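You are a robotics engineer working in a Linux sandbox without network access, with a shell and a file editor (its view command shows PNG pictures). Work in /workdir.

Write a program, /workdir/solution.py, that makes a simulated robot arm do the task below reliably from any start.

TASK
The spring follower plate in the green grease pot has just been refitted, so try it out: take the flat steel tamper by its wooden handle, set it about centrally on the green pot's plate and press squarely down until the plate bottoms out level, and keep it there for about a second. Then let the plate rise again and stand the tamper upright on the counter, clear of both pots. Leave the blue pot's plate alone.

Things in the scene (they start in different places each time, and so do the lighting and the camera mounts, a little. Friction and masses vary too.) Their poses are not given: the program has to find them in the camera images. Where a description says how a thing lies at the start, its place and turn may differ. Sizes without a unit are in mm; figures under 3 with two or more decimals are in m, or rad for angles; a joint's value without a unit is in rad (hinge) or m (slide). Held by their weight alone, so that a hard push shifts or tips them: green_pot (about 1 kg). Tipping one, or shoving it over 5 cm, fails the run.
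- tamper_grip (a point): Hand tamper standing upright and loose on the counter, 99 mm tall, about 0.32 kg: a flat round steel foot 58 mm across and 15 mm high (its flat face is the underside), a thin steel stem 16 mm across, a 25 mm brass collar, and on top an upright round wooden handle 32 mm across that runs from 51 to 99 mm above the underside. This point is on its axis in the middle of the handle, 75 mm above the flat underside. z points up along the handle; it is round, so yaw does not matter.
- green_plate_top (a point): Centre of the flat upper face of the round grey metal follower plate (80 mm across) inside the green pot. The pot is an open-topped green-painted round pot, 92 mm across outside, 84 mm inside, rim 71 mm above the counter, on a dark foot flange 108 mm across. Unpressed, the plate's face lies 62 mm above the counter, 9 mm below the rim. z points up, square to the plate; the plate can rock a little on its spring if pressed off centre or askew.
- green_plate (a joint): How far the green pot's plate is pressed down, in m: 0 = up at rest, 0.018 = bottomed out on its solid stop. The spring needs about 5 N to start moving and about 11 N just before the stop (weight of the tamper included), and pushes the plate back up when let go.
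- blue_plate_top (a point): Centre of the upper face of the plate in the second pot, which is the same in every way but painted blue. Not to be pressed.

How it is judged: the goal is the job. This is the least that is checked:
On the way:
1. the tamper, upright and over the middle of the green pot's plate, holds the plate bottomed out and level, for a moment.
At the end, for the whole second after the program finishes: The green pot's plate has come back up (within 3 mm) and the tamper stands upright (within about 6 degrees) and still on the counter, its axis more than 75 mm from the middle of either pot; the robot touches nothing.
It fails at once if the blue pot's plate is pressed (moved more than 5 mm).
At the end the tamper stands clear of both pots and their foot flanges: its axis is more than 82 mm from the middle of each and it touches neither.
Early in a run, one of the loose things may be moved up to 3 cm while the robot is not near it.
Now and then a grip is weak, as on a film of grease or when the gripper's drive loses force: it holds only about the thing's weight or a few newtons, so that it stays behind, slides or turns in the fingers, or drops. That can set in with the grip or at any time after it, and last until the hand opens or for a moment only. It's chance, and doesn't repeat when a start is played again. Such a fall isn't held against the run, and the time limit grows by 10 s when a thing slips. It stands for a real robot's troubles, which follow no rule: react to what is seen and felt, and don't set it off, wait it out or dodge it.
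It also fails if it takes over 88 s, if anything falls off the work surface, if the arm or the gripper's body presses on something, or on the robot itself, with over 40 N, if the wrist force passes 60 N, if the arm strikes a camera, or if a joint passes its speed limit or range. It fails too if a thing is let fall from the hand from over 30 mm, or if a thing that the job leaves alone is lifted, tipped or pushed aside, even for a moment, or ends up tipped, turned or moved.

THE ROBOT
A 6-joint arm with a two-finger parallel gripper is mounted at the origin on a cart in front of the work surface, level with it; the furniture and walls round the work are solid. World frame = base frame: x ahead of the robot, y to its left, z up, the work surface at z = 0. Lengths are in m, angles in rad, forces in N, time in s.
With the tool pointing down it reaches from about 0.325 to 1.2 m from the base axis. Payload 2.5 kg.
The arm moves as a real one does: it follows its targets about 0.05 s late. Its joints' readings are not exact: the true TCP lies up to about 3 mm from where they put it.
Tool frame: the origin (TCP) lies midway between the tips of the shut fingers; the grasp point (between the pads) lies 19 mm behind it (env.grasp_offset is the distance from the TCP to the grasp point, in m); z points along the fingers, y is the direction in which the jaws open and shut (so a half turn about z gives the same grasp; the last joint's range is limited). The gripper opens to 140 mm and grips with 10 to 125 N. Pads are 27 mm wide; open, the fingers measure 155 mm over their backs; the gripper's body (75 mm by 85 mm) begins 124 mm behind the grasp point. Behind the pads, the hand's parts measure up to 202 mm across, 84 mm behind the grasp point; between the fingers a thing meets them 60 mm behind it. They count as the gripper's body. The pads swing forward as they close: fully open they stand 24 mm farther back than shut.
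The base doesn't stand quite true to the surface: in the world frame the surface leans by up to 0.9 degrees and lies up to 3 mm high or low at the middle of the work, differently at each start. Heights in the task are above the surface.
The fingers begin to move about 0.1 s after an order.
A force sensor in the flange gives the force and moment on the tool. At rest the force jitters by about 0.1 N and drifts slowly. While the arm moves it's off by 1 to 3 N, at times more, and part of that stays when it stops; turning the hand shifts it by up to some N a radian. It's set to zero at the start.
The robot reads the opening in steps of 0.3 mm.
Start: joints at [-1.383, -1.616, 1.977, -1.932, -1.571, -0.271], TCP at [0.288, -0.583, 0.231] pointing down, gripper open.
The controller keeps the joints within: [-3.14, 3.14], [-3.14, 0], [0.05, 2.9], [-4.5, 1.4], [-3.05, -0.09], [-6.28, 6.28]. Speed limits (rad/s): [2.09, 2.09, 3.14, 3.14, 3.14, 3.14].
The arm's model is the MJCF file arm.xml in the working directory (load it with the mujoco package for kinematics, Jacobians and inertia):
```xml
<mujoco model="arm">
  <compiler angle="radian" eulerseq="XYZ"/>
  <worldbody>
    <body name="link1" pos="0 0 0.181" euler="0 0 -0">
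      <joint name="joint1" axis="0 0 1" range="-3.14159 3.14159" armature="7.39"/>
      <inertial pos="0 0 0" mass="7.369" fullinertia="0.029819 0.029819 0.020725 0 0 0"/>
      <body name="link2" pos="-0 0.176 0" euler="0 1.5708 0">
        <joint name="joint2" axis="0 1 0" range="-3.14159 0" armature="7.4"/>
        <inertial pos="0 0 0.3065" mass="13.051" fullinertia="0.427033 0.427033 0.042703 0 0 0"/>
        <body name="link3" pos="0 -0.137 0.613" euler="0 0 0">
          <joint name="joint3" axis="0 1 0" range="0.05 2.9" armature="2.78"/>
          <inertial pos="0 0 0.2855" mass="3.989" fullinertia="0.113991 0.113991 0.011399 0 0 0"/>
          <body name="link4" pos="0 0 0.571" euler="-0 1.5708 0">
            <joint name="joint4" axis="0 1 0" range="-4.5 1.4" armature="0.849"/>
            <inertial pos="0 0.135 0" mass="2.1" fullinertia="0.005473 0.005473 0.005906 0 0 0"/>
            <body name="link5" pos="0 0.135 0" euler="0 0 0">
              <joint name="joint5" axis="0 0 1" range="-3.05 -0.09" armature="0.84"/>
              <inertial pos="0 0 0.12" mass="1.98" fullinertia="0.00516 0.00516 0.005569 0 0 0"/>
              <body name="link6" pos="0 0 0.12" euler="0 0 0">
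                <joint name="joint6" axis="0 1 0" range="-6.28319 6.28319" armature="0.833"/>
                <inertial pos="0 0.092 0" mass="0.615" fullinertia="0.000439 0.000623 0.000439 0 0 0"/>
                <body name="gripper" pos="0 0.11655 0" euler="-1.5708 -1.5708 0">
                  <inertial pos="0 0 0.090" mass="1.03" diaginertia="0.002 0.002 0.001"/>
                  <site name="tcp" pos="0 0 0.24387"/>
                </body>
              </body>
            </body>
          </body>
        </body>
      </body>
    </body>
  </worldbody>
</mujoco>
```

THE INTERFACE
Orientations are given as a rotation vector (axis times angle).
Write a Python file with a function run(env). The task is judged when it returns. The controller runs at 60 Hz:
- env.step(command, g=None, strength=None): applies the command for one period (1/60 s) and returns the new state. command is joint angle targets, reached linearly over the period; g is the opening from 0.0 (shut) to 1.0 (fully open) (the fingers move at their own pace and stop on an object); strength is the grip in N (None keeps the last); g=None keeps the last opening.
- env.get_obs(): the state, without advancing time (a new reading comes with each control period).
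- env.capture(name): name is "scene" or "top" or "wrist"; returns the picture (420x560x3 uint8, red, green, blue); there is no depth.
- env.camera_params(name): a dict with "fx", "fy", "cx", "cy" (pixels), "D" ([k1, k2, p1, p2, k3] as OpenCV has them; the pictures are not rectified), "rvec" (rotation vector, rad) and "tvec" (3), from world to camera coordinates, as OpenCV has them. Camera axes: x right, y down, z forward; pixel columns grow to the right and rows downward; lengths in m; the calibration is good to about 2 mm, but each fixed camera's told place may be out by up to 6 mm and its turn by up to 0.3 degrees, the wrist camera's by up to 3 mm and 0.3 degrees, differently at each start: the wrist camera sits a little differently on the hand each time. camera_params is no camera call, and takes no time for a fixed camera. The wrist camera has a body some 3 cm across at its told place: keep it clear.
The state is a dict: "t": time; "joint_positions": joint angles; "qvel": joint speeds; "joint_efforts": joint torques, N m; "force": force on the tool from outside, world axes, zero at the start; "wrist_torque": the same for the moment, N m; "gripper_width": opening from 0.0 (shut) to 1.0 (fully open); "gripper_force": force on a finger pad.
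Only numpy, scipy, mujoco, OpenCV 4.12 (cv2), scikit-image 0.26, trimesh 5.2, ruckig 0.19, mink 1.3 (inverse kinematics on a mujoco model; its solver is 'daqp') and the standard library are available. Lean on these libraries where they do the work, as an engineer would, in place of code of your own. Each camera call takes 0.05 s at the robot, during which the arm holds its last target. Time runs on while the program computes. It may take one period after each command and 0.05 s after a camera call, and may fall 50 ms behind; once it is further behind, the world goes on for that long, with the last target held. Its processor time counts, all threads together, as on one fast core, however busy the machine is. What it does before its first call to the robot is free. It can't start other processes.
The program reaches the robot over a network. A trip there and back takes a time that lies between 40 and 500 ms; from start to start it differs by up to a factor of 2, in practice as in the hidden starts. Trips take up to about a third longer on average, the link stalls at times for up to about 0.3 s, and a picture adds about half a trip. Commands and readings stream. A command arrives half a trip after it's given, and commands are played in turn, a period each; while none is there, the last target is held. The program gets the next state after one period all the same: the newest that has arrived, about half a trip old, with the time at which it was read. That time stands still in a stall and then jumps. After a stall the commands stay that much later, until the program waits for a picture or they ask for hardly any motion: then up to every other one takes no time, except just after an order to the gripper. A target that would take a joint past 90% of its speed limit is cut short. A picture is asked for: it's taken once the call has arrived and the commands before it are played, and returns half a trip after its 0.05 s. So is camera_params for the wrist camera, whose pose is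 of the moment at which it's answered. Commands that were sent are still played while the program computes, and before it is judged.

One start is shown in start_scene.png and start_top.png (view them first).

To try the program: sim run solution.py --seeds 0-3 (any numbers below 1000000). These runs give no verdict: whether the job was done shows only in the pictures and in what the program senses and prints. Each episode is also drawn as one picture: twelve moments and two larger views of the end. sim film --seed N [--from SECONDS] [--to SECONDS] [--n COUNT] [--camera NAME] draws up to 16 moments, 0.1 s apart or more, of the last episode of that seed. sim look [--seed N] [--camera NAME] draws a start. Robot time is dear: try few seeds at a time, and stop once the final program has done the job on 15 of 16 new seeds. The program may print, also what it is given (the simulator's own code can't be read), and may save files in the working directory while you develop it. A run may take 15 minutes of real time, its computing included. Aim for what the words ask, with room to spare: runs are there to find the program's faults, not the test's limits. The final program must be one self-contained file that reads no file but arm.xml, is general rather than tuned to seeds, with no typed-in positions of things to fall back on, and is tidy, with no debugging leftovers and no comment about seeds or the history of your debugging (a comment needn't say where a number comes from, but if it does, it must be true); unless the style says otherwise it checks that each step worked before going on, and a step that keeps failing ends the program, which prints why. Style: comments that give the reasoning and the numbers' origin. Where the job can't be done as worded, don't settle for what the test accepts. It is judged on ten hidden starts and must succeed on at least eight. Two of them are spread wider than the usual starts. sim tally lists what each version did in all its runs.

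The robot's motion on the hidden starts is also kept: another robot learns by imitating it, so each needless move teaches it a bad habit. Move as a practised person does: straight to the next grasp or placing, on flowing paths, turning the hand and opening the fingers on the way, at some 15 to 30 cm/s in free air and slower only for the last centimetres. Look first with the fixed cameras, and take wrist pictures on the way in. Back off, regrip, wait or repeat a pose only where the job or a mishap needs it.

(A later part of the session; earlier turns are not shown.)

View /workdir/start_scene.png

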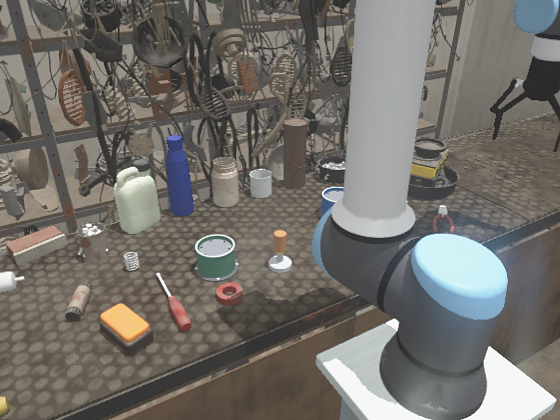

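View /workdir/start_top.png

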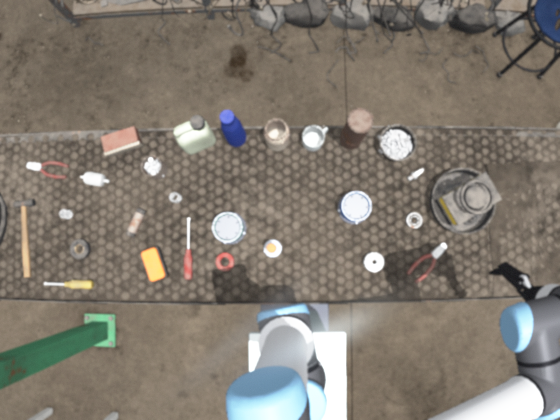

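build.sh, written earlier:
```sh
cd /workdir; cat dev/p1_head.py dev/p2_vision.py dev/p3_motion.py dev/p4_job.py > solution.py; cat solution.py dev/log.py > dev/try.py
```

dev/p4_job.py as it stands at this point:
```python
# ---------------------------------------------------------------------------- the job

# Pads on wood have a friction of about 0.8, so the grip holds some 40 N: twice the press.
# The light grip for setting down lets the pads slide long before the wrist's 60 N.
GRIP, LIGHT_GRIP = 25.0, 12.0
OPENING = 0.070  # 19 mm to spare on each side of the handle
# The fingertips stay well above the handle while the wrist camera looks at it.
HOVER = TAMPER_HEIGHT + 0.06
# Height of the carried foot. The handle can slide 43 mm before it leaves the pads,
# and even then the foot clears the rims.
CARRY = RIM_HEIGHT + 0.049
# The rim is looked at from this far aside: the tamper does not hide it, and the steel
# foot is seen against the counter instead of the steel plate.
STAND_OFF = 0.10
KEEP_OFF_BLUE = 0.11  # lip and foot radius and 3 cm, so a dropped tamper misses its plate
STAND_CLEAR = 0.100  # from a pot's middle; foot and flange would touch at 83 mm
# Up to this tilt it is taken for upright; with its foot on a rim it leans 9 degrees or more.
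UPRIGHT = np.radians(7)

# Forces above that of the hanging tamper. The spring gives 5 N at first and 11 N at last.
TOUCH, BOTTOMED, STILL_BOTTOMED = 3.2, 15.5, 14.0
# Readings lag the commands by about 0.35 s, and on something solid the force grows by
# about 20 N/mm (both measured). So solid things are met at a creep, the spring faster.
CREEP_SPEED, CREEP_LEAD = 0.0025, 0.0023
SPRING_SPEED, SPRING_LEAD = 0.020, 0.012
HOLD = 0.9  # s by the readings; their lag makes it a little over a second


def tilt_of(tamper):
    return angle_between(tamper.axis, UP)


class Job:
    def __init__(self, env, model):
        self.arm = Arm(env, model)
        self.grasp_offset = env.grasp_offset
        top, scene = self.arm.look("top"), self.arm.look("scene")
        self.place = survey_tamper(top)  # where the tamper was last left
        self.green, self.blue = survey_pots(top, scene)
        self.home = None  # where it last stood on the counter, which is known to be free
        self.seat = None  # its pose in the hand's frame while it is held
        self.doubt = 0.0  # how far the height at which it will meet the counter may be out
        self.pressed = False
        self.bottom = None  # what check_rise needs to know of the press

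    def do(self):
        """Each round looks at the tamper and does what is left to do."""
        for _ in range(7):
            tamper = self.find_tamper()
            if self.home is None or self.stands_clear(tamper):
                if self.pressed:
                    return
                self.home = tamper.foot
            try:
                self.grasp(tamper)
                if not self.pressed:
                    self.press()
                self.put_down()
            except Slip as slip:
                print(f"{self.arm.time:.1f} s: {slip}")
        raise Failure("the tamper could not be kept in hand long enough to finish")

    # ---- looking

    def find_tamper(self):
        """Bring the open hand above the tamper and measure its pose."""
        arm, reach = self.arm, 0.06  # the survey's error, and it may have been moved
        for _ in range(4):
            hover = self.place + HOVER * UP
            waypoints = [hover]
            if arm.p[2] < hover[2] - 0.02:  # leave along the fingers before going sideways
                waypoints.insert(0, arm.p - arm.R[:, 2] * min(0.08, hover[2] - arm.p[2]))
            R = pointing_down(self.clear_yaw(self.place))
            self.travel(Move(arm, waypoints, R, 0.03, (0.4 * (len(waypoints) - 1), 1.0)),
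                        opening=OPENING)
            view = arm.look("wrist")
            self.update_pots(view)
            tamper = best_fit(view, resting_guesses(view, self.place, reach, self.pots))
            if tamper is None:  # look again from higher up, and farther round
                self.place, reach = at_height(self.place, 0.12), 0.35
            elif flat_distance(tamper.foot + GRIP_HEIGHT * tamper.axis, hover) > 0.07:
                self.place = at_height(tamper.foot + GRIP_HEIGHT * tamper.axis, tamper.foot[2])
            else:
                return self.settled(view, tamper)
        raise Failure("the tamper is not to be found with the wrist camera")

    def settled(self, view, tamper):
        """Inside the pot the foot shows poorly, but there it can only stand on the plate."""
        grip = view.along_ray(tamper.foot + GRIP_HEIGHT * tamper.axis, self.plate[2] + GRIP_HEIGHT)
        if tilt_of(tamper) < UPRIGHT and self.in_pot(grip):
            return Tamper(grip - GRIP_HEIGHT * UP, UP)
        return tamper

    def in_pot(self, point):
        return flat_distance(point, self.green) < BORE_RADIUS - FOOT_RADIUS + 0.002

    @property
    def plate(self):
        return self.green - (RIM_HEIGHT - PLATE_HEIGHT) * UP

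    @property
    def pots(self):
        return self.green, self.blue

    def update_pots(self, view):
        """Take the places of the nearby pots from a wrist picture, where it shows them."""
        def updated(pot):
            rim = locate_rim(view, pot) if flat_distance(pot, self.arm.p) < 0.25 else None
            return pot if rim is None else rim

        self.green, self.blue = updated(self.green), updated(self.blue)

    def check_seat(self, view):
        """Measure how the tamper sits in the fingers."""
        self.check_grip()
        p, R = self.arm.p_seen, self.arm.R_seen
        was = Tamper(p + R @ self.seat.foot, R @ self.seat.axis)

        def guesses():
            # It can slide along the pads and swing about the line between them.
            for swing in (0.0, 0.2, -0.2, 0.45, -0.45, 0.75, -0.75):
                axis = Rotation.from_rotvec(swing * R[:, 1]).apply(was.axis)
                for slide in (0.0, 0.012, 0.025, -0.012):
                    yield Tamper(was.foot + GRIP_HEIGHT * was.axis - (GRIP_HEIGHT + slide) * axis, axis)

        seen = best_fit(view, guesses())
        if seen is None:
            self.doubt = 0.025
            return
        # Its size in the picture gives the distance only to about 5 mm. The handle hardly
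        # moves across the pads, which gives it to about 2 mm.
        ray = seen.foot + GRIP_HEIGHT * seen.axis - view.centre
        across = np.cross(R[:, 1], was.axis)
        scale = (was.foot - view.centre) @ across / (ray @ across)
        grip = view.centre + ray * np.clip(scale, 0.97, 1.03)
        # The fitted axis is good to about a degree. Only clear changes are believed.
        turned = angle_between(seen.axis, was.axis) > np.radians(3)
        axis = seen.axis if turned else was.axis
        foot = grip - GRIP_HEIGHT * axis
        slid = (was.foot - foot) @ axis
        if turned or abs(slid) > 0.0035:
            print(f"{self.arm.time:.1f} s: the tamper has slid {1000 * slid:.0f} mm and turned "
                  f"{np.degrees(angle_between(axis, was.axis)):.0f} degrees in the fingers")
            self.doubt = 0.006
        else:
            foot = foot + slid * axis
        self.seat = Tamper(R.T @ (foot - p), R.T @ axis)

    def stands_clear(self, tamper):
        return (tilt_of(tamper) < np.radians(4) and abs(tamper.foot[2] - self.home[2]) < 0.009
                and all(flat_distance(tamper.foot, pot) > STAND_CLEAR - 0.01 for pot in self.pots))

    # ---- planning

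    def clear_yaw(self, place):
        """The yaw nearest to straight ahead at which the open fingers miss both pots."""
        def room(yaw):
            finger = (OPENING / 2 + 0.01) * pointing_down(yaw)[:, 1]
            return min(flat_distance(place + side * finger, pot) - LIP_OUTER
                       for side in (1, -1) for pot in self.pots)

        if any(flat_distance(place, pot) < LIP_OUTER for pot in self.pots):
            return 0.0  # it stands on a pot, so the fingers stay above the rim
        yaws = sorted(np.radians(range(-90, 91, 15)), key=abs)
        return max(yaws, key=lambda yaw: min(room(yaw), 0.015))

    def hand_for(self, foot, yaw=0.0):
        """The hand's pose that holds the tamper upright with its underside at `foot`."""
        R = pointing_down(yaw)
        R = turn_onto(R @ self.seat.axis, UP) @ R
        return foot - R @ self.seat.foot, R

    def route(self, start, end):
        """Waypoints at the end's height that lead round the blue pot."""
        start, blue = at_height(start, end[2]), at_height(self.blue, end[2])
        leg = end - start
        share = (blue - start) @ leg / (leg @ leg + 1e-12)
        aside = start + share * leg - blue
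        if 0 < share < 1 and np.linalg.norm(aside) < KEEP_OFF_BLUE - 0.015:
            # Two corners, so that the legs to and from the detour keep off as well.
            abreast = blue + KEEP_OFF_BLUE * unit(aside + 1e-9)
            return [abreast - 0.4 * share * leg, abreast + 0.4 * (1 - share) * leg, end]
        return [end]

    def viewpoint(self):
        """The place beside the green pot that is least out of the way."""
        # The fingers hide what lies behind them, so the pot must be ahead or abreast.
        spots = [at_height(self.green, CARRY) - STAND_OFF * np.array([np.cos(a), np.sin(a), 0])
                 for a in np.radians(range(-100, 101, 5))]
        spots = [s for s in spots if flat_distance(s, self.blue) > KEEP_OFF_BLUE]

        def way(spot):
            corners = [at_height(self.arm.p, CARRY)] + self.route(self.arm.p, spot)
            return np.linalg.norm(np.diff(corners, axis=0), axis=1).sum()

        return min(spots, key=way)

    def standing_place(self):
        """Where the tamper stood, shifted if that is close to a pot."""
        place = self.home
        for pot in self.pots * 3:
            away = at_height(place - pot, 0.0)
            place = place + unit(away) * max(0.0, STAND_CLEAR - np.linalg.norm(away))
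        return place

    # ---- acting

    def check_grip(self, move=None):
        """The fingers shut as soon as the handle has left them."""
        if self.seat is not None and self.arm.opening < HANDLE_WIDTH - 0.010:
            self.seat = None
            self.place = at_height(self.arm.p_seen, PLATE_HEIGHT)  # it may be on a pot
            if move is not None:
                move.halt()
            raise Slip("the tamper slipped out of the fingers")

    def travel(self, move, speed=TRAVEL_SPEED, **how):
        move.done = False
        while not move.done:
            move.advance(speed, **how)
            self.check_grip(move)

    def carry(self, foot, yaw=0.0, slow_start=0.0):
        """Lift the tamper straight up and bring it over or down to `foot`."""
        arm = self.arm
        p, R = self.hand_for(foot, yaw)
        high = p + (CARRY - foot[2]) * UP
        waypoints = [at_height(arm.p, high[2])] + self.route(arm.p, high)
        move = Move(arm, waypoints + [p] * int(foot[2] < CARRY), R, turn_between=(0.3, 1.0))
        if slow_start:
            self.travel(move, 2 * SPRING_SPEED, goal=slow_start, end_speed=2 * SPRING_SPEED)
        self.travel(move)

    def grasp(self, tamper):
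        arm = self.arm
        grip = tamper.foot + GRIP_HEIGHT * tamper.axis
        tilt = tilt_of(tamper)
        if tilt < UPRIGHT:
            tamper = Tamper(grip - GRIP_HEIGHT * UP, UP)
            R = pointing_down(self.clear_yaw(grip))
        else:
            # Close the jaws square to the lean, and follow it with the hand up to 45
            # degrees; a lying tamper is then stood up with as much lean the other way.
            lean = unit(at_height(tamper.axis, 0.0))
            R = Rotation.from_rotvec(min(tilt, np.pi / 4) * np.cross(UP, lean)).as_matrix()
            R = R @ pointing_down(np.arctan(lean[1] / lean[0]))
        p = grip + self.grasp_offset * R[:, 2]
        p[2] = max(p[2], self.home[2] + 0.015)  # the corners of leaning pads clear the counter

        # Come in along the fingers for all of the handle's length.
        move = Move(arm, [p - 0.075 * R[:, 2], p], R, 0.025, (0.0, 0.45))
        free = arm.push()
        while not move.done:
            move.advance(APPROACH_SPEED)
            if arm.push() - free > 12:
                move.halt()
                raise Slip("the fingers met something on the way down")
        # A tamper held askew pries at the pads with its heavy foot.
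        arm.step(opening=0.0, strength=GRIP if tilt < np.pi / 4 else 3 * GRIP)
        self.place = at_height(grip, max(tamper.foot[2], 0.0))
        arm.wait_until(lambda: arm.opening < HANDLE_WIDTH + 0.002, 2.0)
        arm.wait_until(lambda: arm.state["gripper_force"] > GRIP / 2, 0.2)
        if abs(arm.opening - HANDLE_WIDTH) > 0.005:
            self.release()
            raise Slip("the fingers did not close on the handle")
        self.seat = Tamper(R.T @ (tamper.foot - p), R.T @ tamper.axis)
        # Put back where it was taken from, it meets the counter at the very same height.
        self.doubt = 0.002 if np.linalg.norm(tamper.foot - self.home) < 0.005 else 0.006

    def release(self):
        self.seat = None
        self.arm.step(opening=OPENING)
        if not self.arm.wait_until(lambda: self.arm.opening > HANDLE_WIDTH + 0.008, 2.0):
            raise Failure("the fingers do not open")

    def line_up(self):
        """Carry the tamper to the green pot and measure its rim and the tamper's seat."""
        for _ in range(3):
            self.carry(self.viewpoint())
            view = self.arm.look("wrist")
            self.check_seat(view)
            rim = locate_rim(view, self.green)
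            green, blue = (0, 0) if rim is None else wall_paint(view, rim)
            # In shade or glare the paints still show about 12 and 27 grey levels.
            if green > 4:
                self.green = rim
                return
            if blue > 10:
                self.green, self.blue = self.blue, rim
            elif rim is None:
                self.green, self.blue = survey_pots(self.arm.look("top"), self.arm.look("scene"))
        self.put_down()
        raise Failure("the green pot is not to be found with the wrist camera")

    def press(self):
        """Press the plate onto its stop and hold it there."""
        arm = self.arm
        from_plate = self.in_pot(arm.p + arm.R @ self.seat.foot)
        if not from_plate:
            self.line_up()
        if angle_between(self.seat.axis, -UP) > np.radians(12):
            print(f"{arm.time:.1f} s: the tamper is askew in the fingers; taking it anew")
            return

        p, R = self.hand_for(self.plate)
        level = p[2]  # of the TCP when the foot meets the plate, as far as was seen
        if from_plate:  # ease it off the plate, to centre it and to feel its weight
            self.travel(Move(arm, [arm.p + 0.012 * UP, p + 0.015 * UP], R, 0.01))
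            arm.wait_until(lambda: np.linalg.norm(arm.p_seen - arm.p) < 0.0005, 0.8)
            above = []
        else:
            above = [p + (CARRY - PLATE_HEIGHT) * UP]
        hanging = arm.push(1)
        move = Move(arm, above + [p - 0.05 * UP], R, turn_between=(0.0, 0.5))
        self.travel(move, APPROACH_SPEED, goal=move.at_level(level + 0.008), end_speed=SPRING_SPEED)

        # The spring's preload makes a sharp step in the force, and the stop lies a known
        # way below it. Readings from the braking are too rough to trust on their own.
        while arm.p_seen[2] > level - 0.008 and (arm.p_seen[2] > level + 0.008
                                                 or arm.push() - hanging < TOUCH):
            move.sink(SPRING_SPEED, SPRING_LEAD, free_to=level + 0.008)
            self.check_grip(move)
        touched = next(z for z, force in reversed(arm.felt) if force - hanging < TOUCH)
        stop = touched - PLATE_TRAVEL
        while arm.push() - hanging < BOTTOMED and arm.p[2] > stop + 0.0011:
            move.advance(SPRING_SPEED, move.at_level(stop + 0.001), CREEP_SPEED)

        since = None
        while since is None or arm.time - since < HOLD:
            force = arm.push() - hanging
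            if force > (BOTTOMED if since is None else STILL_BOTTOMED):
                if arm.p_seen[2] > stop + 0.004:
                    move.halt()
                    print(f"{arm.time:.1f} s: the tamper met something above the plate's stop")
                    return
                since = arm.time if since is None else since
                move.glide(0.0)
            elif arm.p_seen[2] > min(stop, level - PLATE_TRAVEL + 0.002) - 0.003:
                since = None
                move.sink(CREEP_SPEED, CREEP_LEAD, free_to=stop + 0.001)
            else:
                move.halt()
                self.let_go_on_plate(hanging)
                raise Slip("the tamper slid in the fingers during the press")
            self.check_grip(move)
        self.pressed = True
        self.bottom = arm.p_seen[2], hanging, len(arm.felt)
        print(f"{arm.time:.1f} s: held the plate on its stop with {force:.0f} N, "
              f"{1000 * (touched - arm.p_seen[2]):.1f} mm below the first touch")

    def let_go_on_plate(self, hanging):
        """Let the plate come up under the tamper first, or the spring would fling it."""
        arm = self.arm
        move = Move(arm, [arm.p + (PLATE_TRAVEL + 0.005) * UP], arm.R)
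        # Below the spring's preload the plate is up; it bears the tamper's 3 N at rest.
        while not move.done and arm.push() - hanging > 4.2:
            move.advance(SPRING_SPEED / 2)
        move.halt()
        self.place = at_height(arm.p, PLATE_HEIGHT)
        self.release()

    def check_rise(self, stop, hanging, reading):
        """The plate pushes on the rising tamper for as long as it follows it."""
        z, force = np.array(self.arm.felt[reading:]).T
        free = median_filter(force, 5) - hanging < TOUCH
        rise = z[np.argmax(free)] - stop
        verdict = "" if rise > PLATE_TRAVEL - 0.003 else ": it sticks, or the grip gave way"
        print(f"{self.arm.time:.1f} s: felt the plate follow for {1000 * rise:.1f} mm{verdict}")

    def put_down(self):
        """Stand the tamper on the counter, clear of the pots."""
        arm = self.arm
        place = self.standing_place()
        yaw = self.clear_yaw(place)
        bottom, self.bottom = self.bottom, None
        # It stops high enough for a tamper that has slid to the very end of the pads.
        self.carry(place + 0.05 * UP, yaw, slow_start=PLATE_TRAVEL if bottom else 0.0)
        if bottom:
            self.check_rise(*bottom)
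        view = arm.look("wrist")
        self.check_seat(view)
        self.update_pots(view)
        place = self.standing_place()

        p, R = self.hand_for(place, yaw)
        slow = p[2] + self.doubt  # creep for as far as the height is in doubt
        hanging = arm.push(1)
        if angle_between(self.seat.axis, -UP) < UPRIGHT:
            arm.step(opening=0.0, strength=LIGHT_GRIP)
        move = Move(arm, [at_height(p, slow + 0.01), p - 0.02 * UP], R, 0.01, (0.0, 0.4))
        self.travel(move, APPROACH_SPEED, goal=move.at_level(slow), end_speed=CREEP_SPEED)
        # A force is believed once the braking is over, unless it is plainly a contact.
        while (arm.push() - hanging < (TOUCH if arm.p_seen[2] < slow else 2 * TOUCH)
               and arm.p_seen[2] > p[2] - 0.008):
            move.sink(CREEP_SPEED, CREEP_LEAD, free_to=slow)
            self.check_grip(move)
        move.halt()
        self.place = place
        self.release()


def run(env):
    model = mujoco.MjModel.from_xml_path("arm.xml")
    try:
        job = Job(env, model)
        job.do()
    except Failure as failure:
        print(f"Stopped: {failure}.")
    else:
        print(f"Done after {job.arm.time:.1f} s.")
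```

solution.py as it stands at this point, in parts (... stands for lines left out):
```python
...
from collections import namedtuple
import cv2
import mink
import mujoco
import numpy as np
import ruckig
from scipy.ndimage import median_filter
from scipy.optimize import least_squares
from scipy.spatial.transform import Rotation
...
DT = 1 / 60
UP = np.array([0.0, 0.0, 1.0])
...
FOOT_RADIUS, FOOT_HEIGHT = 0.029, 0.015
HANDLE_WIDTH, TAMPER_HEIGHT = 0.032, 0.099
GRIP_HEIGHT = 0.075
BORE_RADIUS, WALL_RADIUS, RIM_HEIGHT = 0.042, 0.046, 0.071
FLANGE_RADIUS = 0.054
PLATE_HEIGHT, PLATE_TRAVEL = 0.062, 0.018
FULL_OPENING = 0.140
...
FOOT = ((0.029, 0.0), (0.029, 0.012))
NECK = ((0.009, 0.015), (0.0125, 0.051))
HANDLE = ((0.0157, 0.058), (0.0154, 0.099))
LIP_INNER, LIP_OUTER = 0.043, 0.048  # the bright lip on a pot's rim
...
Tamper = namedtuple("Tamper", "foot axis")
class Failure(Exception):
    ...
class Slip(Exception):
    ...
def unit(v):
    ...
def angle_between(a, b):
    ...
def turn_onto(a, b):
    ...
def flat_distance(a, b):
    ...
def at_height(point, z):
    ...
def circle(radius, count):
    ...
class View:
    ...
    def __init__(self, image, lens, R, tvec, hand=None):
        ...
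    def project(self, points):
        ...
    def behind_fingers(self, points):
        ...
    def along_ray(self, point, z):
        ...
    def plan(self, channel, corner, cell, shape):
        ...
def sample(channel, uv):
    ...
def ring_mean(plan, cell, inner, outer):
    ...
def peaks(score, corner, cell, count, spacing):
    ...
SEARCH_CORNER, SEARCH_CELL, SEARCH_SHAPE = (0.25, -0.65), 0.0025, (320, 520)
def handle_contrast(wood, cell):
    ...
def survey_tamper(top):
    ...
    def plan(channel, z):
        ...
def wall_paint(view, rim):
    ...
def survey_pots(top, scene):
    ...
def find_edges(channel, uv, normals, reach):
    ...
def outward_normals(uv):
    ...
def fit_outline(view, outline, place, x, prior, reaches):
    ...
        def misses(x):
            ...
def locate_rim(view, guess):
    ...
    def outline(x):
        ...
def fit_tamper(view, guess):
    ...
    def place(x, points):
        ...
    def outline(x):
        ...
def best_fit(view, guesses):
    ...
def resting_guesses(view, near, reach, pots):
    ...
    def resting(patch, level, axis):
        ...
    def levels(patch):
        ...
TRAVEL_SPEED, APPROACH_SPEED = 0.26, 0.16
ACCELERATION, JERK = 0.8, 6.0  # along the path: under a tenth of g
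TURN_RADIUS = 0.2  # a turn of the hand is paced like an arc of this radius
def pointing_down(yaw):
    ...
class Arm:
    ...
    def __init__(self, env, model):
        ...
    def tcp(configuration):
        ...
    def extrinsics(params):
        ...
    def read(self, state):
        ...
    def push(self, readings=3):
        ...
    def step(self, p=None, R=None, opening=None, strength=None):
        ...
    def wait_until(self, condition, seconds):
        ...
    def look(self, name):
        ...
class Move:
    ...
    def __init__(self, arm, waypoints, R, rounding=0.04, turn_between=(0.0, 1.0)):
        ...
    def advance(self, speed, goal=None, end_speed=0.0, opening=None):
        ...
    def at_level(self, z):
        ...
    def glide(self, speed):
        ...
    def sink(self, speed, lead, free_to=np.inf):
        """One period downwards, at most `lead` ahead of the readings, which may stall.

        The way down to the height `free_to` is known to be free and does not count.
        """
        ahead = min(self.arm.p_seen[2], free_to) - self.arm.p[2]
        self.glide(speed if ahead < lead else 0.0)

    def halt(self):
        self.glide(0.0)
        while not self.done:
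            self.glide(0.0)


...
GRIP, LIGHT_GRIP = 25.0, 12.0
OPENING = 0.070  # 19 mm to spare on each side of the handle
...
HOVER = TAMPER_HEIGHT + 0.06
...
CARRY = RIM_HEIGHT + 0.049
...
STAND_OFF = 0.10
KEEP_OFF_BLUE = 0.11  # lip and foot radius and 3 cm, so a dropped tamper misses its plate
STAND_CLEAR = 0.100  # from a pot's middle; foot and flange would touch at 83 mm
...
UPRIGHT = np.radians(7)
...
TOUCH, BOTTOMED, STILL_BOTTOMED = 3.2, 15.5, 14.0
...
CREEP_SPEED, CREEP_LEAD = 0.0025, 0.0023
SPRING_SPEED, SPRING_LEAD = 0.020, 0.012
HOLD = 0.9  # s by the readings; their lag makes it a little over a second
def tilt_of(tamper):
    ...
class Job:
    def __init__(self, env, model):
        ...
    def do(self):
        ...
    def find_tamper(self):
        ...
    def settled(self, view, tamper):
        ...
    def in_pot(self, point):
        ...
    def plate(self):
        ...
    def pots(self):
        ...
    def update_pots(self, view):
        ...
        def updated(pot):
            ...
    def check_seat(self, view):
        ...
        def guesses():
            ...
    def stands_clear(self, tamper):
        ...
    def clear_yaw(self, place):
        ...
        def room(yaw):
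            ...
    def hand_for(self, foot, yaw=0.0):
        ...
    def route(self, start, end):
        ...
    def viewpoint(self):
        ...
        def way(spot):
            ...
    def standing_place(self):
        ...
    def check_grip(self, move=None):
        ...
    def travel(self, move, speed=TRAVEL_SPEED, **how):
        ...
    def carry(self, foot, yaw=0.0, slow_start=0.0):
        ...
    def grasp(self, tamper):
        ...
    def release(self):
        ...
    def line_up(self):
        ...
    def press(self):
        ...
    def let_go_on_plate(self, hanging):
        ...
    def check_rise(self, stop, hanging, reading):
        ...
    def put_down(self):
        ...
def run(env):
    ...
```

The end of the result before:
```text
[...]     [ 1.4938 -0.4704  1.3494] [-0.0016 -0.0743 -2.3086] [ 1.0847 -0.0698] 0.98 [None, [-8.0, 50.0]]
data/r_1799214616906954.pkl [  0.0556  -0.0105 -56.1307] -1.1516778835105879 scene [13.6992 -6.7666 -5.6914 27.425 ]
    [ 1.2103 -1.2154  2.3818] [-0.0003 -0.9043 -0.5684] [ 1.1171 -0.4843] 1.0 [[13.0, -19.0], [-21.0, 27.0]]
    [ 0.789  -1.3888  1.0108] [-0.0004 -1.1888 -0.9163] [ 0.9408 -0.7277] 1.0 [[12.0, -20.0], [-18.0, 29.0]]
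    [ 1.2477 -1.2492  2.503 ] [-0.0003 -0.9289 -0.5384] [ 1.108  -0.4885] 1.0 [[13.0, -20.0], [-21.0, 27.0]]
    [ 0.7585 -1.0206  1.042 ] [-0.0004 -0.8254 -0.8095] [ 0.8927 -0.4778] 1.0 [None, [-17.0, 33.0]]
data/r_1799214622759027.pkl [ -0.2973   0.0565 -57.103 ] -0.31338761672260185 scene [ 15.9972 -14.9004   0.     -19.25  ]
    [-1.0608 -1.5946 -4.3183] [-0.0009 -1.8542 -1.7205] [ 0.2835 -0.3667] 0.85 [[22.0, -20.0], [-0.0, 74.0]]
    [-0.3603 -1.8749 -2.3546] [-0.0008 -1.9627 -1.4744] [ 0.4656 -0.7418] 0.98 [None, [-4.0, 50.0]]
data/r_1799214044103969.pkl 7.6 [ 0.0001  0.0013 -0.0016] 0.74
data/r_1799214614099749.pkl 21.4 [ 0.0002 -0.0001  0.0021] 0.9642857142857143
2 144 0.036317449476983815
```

```bash
cd /workdir; python - <<'E'
s=open('dev/p4_job.py').read()
s=s.replace('''        # way below it. Readings from the braking are too rough to trust on their own.
        while arm.p_seen[2] > level - 0.008 and (arm.p_seen[2] > level + 0.008
                                                 or arm.push() - hanging < TOUCH):
            move.sink(SPRING_SPEED, SPRING_LEAD, free_to=level + 0.008)
''','''        # way below it.
        while not self.touches(hanging, slow) and arm.p_seen[2] > level - 0.008:
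            move.sink(SPRING_SPEED, SPRING_LEAD, free_to=slow)
''')
s=s.replace('''        self.travel(move, APPROACH_SPEED, goal=move.at_level(level + 0.008), end_speed=SPRING_SPEED)
''','''        slow = level + 0.008
        self.travel(move, APPROACH_SPEED, goal=move.at_level(slow), end_speed=SPRING_SPEED)
''')
s=s.replace('''        # A force is believed once the braking is over, unless it is plainly a contact.
        while (arm.push() - hanging < (TOUCH if arm.p_seen[2] < slow else 2 * TOUCH)
               and arm.p_seen[2] > p[2] - 0.008):
''','''        while not self.touches(hanging, slow) and arm.p_seen[2] > p[2] - 0.008:
''')
s=s.replace('''    def travel(self''','''    def touches(self, hanging, slow):
        """Whether the foot bears on something; above `slow`, braking disturbs the force."""
        return self.arm.push() - hanging > (TOUCH if self.arm.p_seen[2] < slow else 2 * TOUCH)

    def travel(self''')
open('dev/p4_job.py','w').write(s)
E
sh dev/build.sh; sim run dev/try.py --seeds 100-105
```

```text
seed 100: ran (19.57 s, 0.28 s of it while the program computed)
  peaks (forces smoothed over 0.04 s; joint_speed as a share of its limit): {'wrist_N': 20.57, 'joint_speed': 0.29}
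  printed:
    12.0 s: held the plate on its stop with 24 N, 18.7 mm below the first touch
    14.1 s: felt the plate follow for 18.9 mm
    Done after 18.1 s.
    data/r_1799214876067553.pkl
seed 101: ran (21.11 s, 0.06 s of it while the program computed)
  peaks (forces smoothed over 0.04 s; joint_speed as a share of its limit): {'wrist_N': 20.38, 'joint_speed': 0.32}
  printed:
    13.2 s: held the plate on its stop with 23 N, 18.7 mm below the first touch
    16.1 s: felt the plate follow for 19.5 mm
    Done after 19.7 s.
    data/r_1799214866803577.pkl
seed 102: ran (20.21 s, 0.06 s of it while the program computed)
  peaks (forces smoothed over 0.04 s; joint_speed as a share of its limit): {'wrist_N': 23.53, 'joint_speed': 0.26}
  printed:
    12.7 s: held the plate on its stop with 27 N, 18.8 mm below the first touch
    14.6 s: felt the plate follow for 20.2 mm
    Done after 18.7 s.
    data/r_1799214864579731.pkl
seed 103: ran (24.98 s, 0.1 s of it while the program computed)
  peaks (forces smoothed over 0.04 s; joint_speed as a share of its limit): {'wrist_N': 18.93, 'joint_speed': 0.62}
  printed:
    8.1 s: the tamper slipped out of the fingers
    17.7 s: held the plate on its stop with 22 N, 18.6 mm below the first touch
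    19.6 s: felt the plate follow for 19.8 mm
    Done after 23.5 s.
    data/r_1799214888878890.pkl
seed 104: ran (19.38 s, 0.05 s of it while the program computed)
  peaks (forces smoothed over 0.04 s; joint_speed as a share of its limit): {'wrist_N': 19.44, 'joint_speed': 0.24}
  printed:
    12.1 s: held the plate on its stop with 22 N, 18.6 mm below the first touch
    14.9 s: felt the plate follow for 18.7 mm
    Done after 17.9 s.
    data/r_1799214904721102.pkl
seed 105: ran (20.26 s, 0.11 s of it while the program computed)
  peaks (forces smoothed over 0.04 s; joint_speed as a share of its limit): {'wrist_N': 24.26, 'joint_speed': 0.29}
  printed:
    12.5 s: held the plate on its stop with 26 N, 18.9 mm below the first touch
    14.8 s: felt the plate follow for 19.6 mm
    Done after 18.8 s.
    data/r_1799214906586197.pkl
seed 100 drawn, picture: /workdir/pics/film_15_100.png
seed 101 drawn, picture: /workdir/pics/film_15_101.png
seed 102 drawn, picture: /workdir/pics/film_15_102.png
seed 103 drawn, picture: /workdir/pics/film_15_103.png
seed 104 drawn, picture: /workdir/pics/film_15_104.png
seed 105 drawn, picture: /workdir/pics/film_15_105.png
6 run
```

```bash
cd /workdir; python dev/plot.py data/r_1799214888878890.pkl; sim film --seed 103 --from 6 --to 10.5 --n 12
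```

View /tmp/plot.png

View /tmp/pics.png

```text
picture: /workdir/pics/part_0_103.png
```

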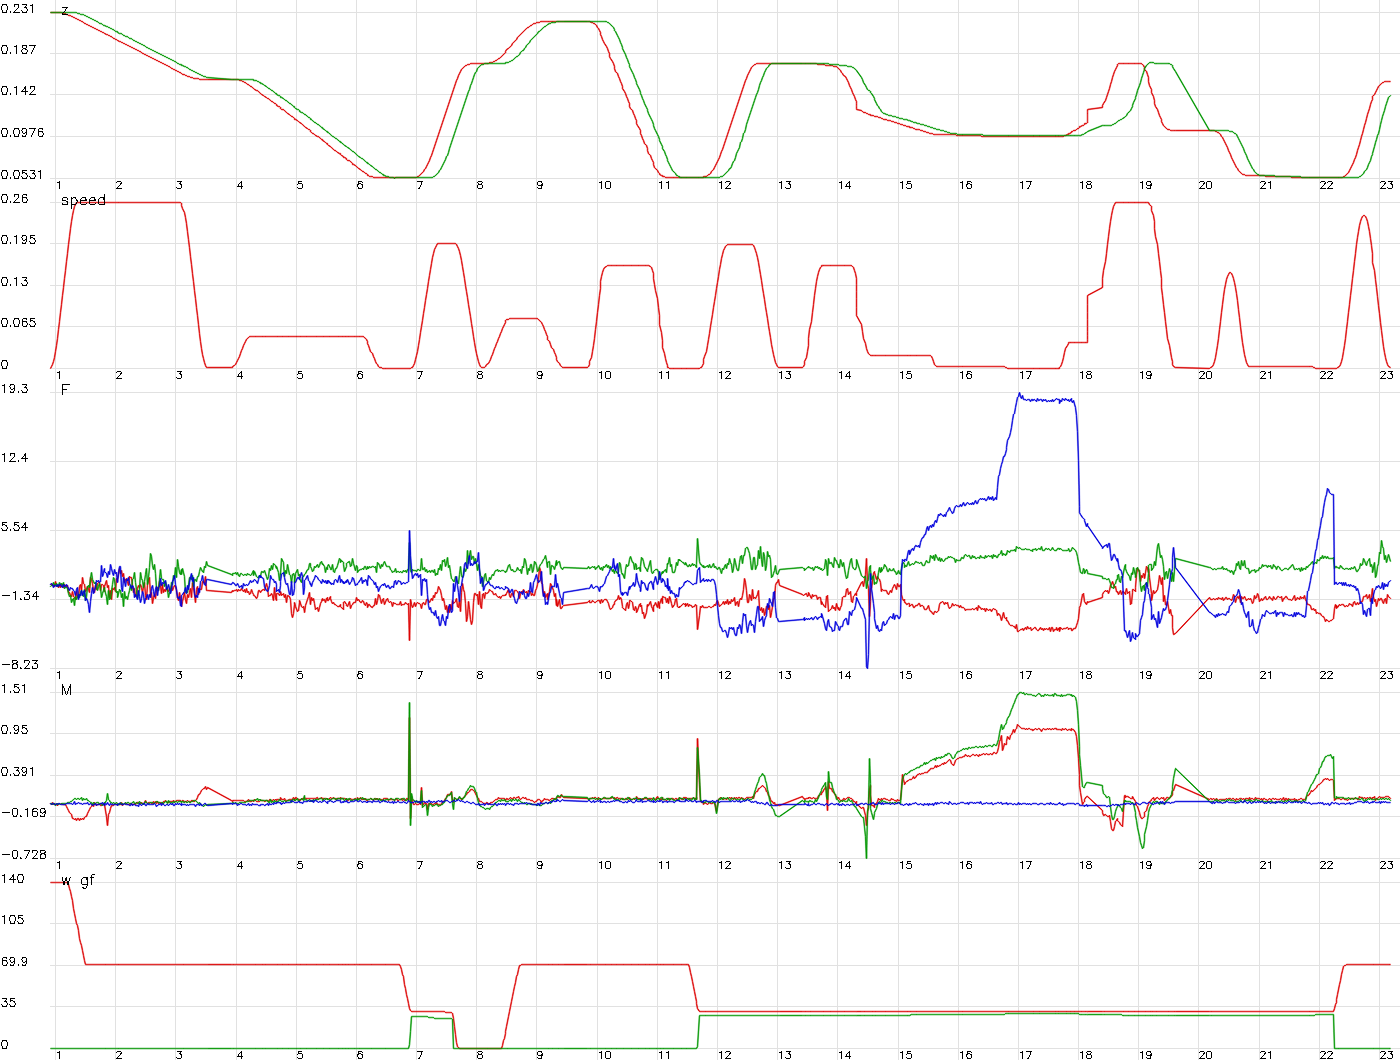

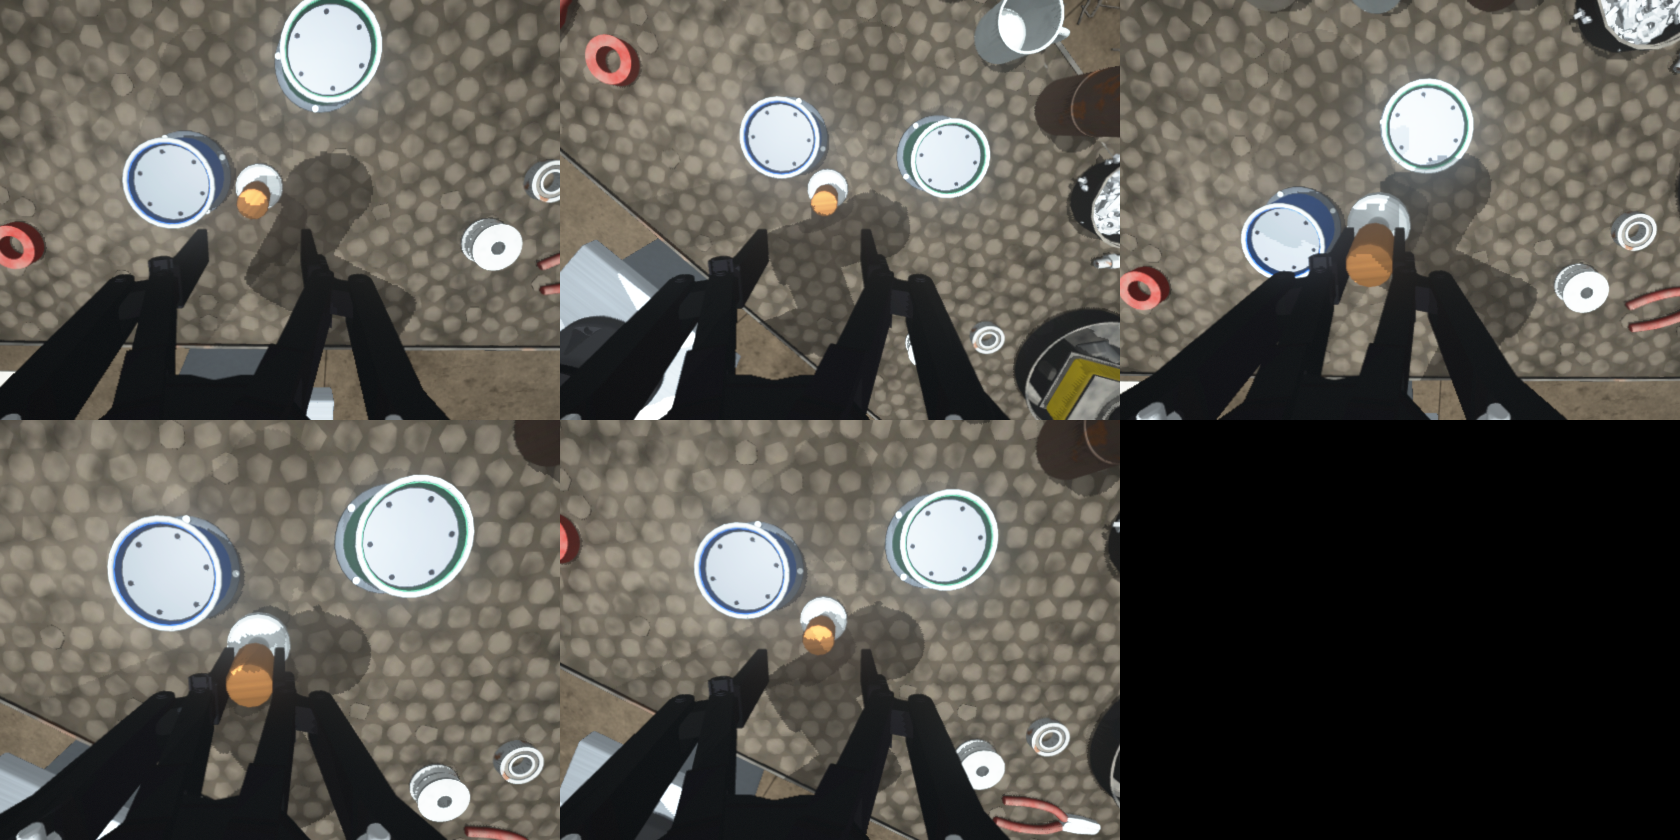

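```bash
cd /workdir; python - <<'E'
s=open('dev/p4_job.py').read()
s=s.replace("OPENING = 0.070  # 19 mm to spare on each side of the handle","OPENING = 0.060  # 14 mm to spare on each side of the handle")
s=s.replace("        self.pressed = False\n","        self.yaw = 0.0  # of the hand; straight ahead, the jaws open along the counter\n        self.pressed = False\n",1)
a=s.index("    def clear_yaw");b=s.index("    def route")
s=s[:a]+'''    def turn_clear(self, place):
        """Change the yaw as little as lets the open fingers miss both pots."""
        def room(yaw):
            finger = (OPENING / 2 + 0.008) * pointing_down(yaw)[:, 1]  # to its back
            return min(flat_distance(place + side * finger, pot) - LIP_OUTER
                       for side in (1, -1) for pot in self.pots)

        # When the tamper stands on a pot, the fingers stay above the rim.
        if all(flat_distance(place, pot) > LIP_OUTER for pot in self.pots):
            yaws = sorted(np.radians(range(-90, 91, 15)), key=lambda yaw: abs(yaw - self.yaw))
            self.yaw = max(yaws, key=lambda yaw: min(room(yaw), 0.010))

    def hand_for(self, foot):
        """The hand's pose that holds the tamper upright with its underside at `foot`."""
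        R = pointing_down(self.yaw)
        R = turn_onto(R @ self.seat.axis, UP) @ R
        return foot - R @ self.seat.foot, R

'''+s[b:]
s=s.replace("            R = pointing_down(self.clear_yaw(self.place))\n            self.travel(Move(arm, waypoints, R, 0.03, (0.4 * (len(waypoints) - 1), 1.0)),\n                        opening=OPENING)\n",
"            turn_between = (0.4 if len(waypoints) > 1 else 0.0, 1.0)\n            self.travel(Move(arm, waypoints, pointing_down(self.yaw), 0.03, turn_between),\n                        opening=OPENING)\n")
s=s.replace("            hover = self.place + HOVER * UP\n","            self.turn_clear(self.place)\n            hover = self.place + HOVER * UP\n")
s=s.replace("            R = pointing_down(self.clear_yaw(grip))\n","            self.turn_clear(grip)\n            R = pointing_down(self.yaw)\n")
s=s.replace("            R = R @ pointing_down(np.arctan(lean[1] / lean[0]))\n","            self.yaw = np.arctan(lean[1] / lean[0])\n            R = R @ pointing_down(self.yaw)\n")
s=s.replace("R, 0.025, (0.0, 0.45))","R, 0.025,\n                    (0.0, 0.8 if tilt < UPRIGHT else 0.5))")
s=s.replace("def carry(self, foot, yaw=0.0, slow_start=0.0)","def carry(self, foot, slow_start=0.0)").replace("self.hand_for(foot, yaw)","self.hand_for(foot)").replace("self.hand_for(place, yaw)","self.hand_for(place)")
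s=s.replace("        yaw = self.clear_yaw(place)\n","        self.turn_clear(place)\n").replace("0.05 * UP, yaw, slow_start","0.05 * UP, slow_start")
s=s.replace("for a in np.radians(range(-100, 101, 5))]","for a in self.yaw + np.radians(range(-100, 101, 5))]")
s=s.replace('''seat."""
        for _ in range(3):
''','''seat."""
        # Tall things stand behind the pots, so the hand's wide side is not turned to them.
        self.yaw = np.clip(self.yaw, -np.pi / 4, np.pi / 4)
        for _ in range(3):
''')
s=s.replace('''        while not self.touches(hanging, slow) and arm.p_seen[2] > level - 0.008:
            move.sink(SPRING_SPEED, SPRING_LEAD, free_to=slow)
''','''        while not self.touches(hanging, slow):
            if arm.p_seen[2] < level - 0.008:
                self.let_go_on_plate(move, hanging)
            move.sink(SPRING_SPEED, SPRING_LEAD, free_to=slow)
''')
s=s.replace('''                move.halt()
                self.let_go_on_plate(hanging)
                raise Slip("the tamper slid in the fingers during the press")
''','''                self.let_go_on_plate(move, hanging)
''')
s=s.replace('''    def let_go_on_plate(self, hanging):
        """Let the plate come up under the tamper first, or the spring would fling it."""
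        arm = self.arm
''','''    def let_go_on_plate(self, move, hanging):
        """Give up a press in which the hand sinks but the plate does not."""
        arm = self.arm
        move.halt()
        # The plate must come up under the tamper first, or the spring would fling it.
''')
s=s.replace('''        self.place = at_height(arm.p, PLATE_HEIGHT)
        self.release()
''','''        self.place = at_height(arm.p, PLATE_HEIGHT)
        self.release()
        raise Slip("the tamper slid in the fingers during the press")
''')
s=s.replace('''    def halt(self):''','''    def halt(self):''')
open('dev/p4_job.py','w').write(s)
E
sh dev/build.sh
cat > dev/fault.py <<'E'

_J=Job.__init__; _job=[]
def _init(s,*a): _job.append(s); _J(s,*a)
Job.__init__=_init
_step=_Log.step; _F=dict(n=None,over=False)
def _fstep(s,q,g=None,strength=None):
    j=_job[0]; a=j.arm
    if _F['n'] is None and j.seat is not None:
        d=flat_distance(a.p,j.green)
        if dict(carry=a.p[2]>.172 and flat_distance(a.p,j.home)>.05, rim=d<RIMD, press=d<.01 and a.p[2]<.112,
                back=j.pressed and d>RIMD, exit=j.pressed and a.p[2]>.121)[FAULT]:
            _F['n']=0; print('fault',FAULT,a.time,a.p,d)
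    if _F['n'] is not None and not _F['over']:
        _F['n']+=1
        if FAULT=='press':
            if g is not None and g>.3: _F['over']=True
            elif _F['n']==1: g=.0325/.14
        elif _F['n']==1: g=.036/.14
        elif _F['n']==15: g=0.; _F['over']=True
    return _step(s,q,g,strength)
_Log.step=_fstep
E
cat > dev/f.sh <<'E'
cd /workdir; (cat dev/try.py; echo "FAULT='$1'; RIMD=$2"; cat dev/fault.py) > dev/f_$1.py; sim run dev/f_$1.py --seeds $3
E
sh dev/f.sh press 0 106; sh dev/f.sh rim 0.06 107-108; sh dev/f.sh back 0.02 109
```

```text
seed 106: ran (31.85 s, 0.14 s of it while the program computed)
  peaks (forces smoothed over 0.04 s; joint_speed as a share of its limit): {'wrist_N': 24.69, 'joint_speed': 0.29}
  printed:
    fault press 10.6 [ 0.6289 -0.193   0.1119] 8.278157979024758e-05
    14.1 s: the tamper slid in the fingers during the press
    21.4 s: held the plate on its stop with 25 N, 18.6 mm below the first touch
    24.0 s: felt the plate follow for 17.9 mm
    Done after 30.3 s.
    data/r_1799215040639407.pkl
seed 106 drawn, picture: /workdir/pics/film_16_106.png
1 run
seed 107: ran (17.51 s, 0.68 s of it while the program computed)
  peaks (forces smoothed over 0.04 s; joint_speed as a share of its limit): {'wrist_N': 5.43, 'joint_speed': 0.27}
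  printed:
    fault rim 8.3917 [0.5538 0.1126 0.1752] 0.05957314692126231
    9.2 s: the tamper slipped out of the fingers
    Stopped: the tamper is not to be found with the wrist camera.
    data/r_1799215088792288.pkl
seed 108: ran (16.46 s, 0.75 s of it while the program computed)
  peaks (forces smoothed over 0.04 s; joint_speed as a share of its limit): {'wrist_N': 5.25, 'joint_speed': 0.29}
  printed:
    fault rim 7.9083 [0.5378 0.037  0.1762] 0.05848810348560419
    8.8 s: the tamper slipped out of the fingers
    Stopped: the tamper is not to be found with the wrist camera.
    data/r_1799215085451564.pkl
seed 107 drawn, picture: /workdir/pics/film_18_107.png
seed 108 drawn, picture: /workdir/pics/film_18_108.png
2 run
seed 109: ran (41.53 s, 0.93 s of it while the program computed)
  peaks (forces smoothed over 0.04 s; joint_speed as a share of its limit): {'wrist_N': 19.04, 'joint_speed': 0.6}
  printed:
    12.9 s: held the plate on its stop with 21 N, 18.5 mm below the first touch
    fault back 13.85 [ 0.6254 -0.2385  0.1727] 0.022727867031084117
    14.9 s: the tamper slipped out of the fingers
    23.6 s: the tamper has slid 10 mm and turned 29 degrees in the fingers
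    Done after 40.0 s.
    data/r_1799215158603233.pkl
seed 109 drawn, picture: /workdir/pics/film_19_109.png
1 run
```

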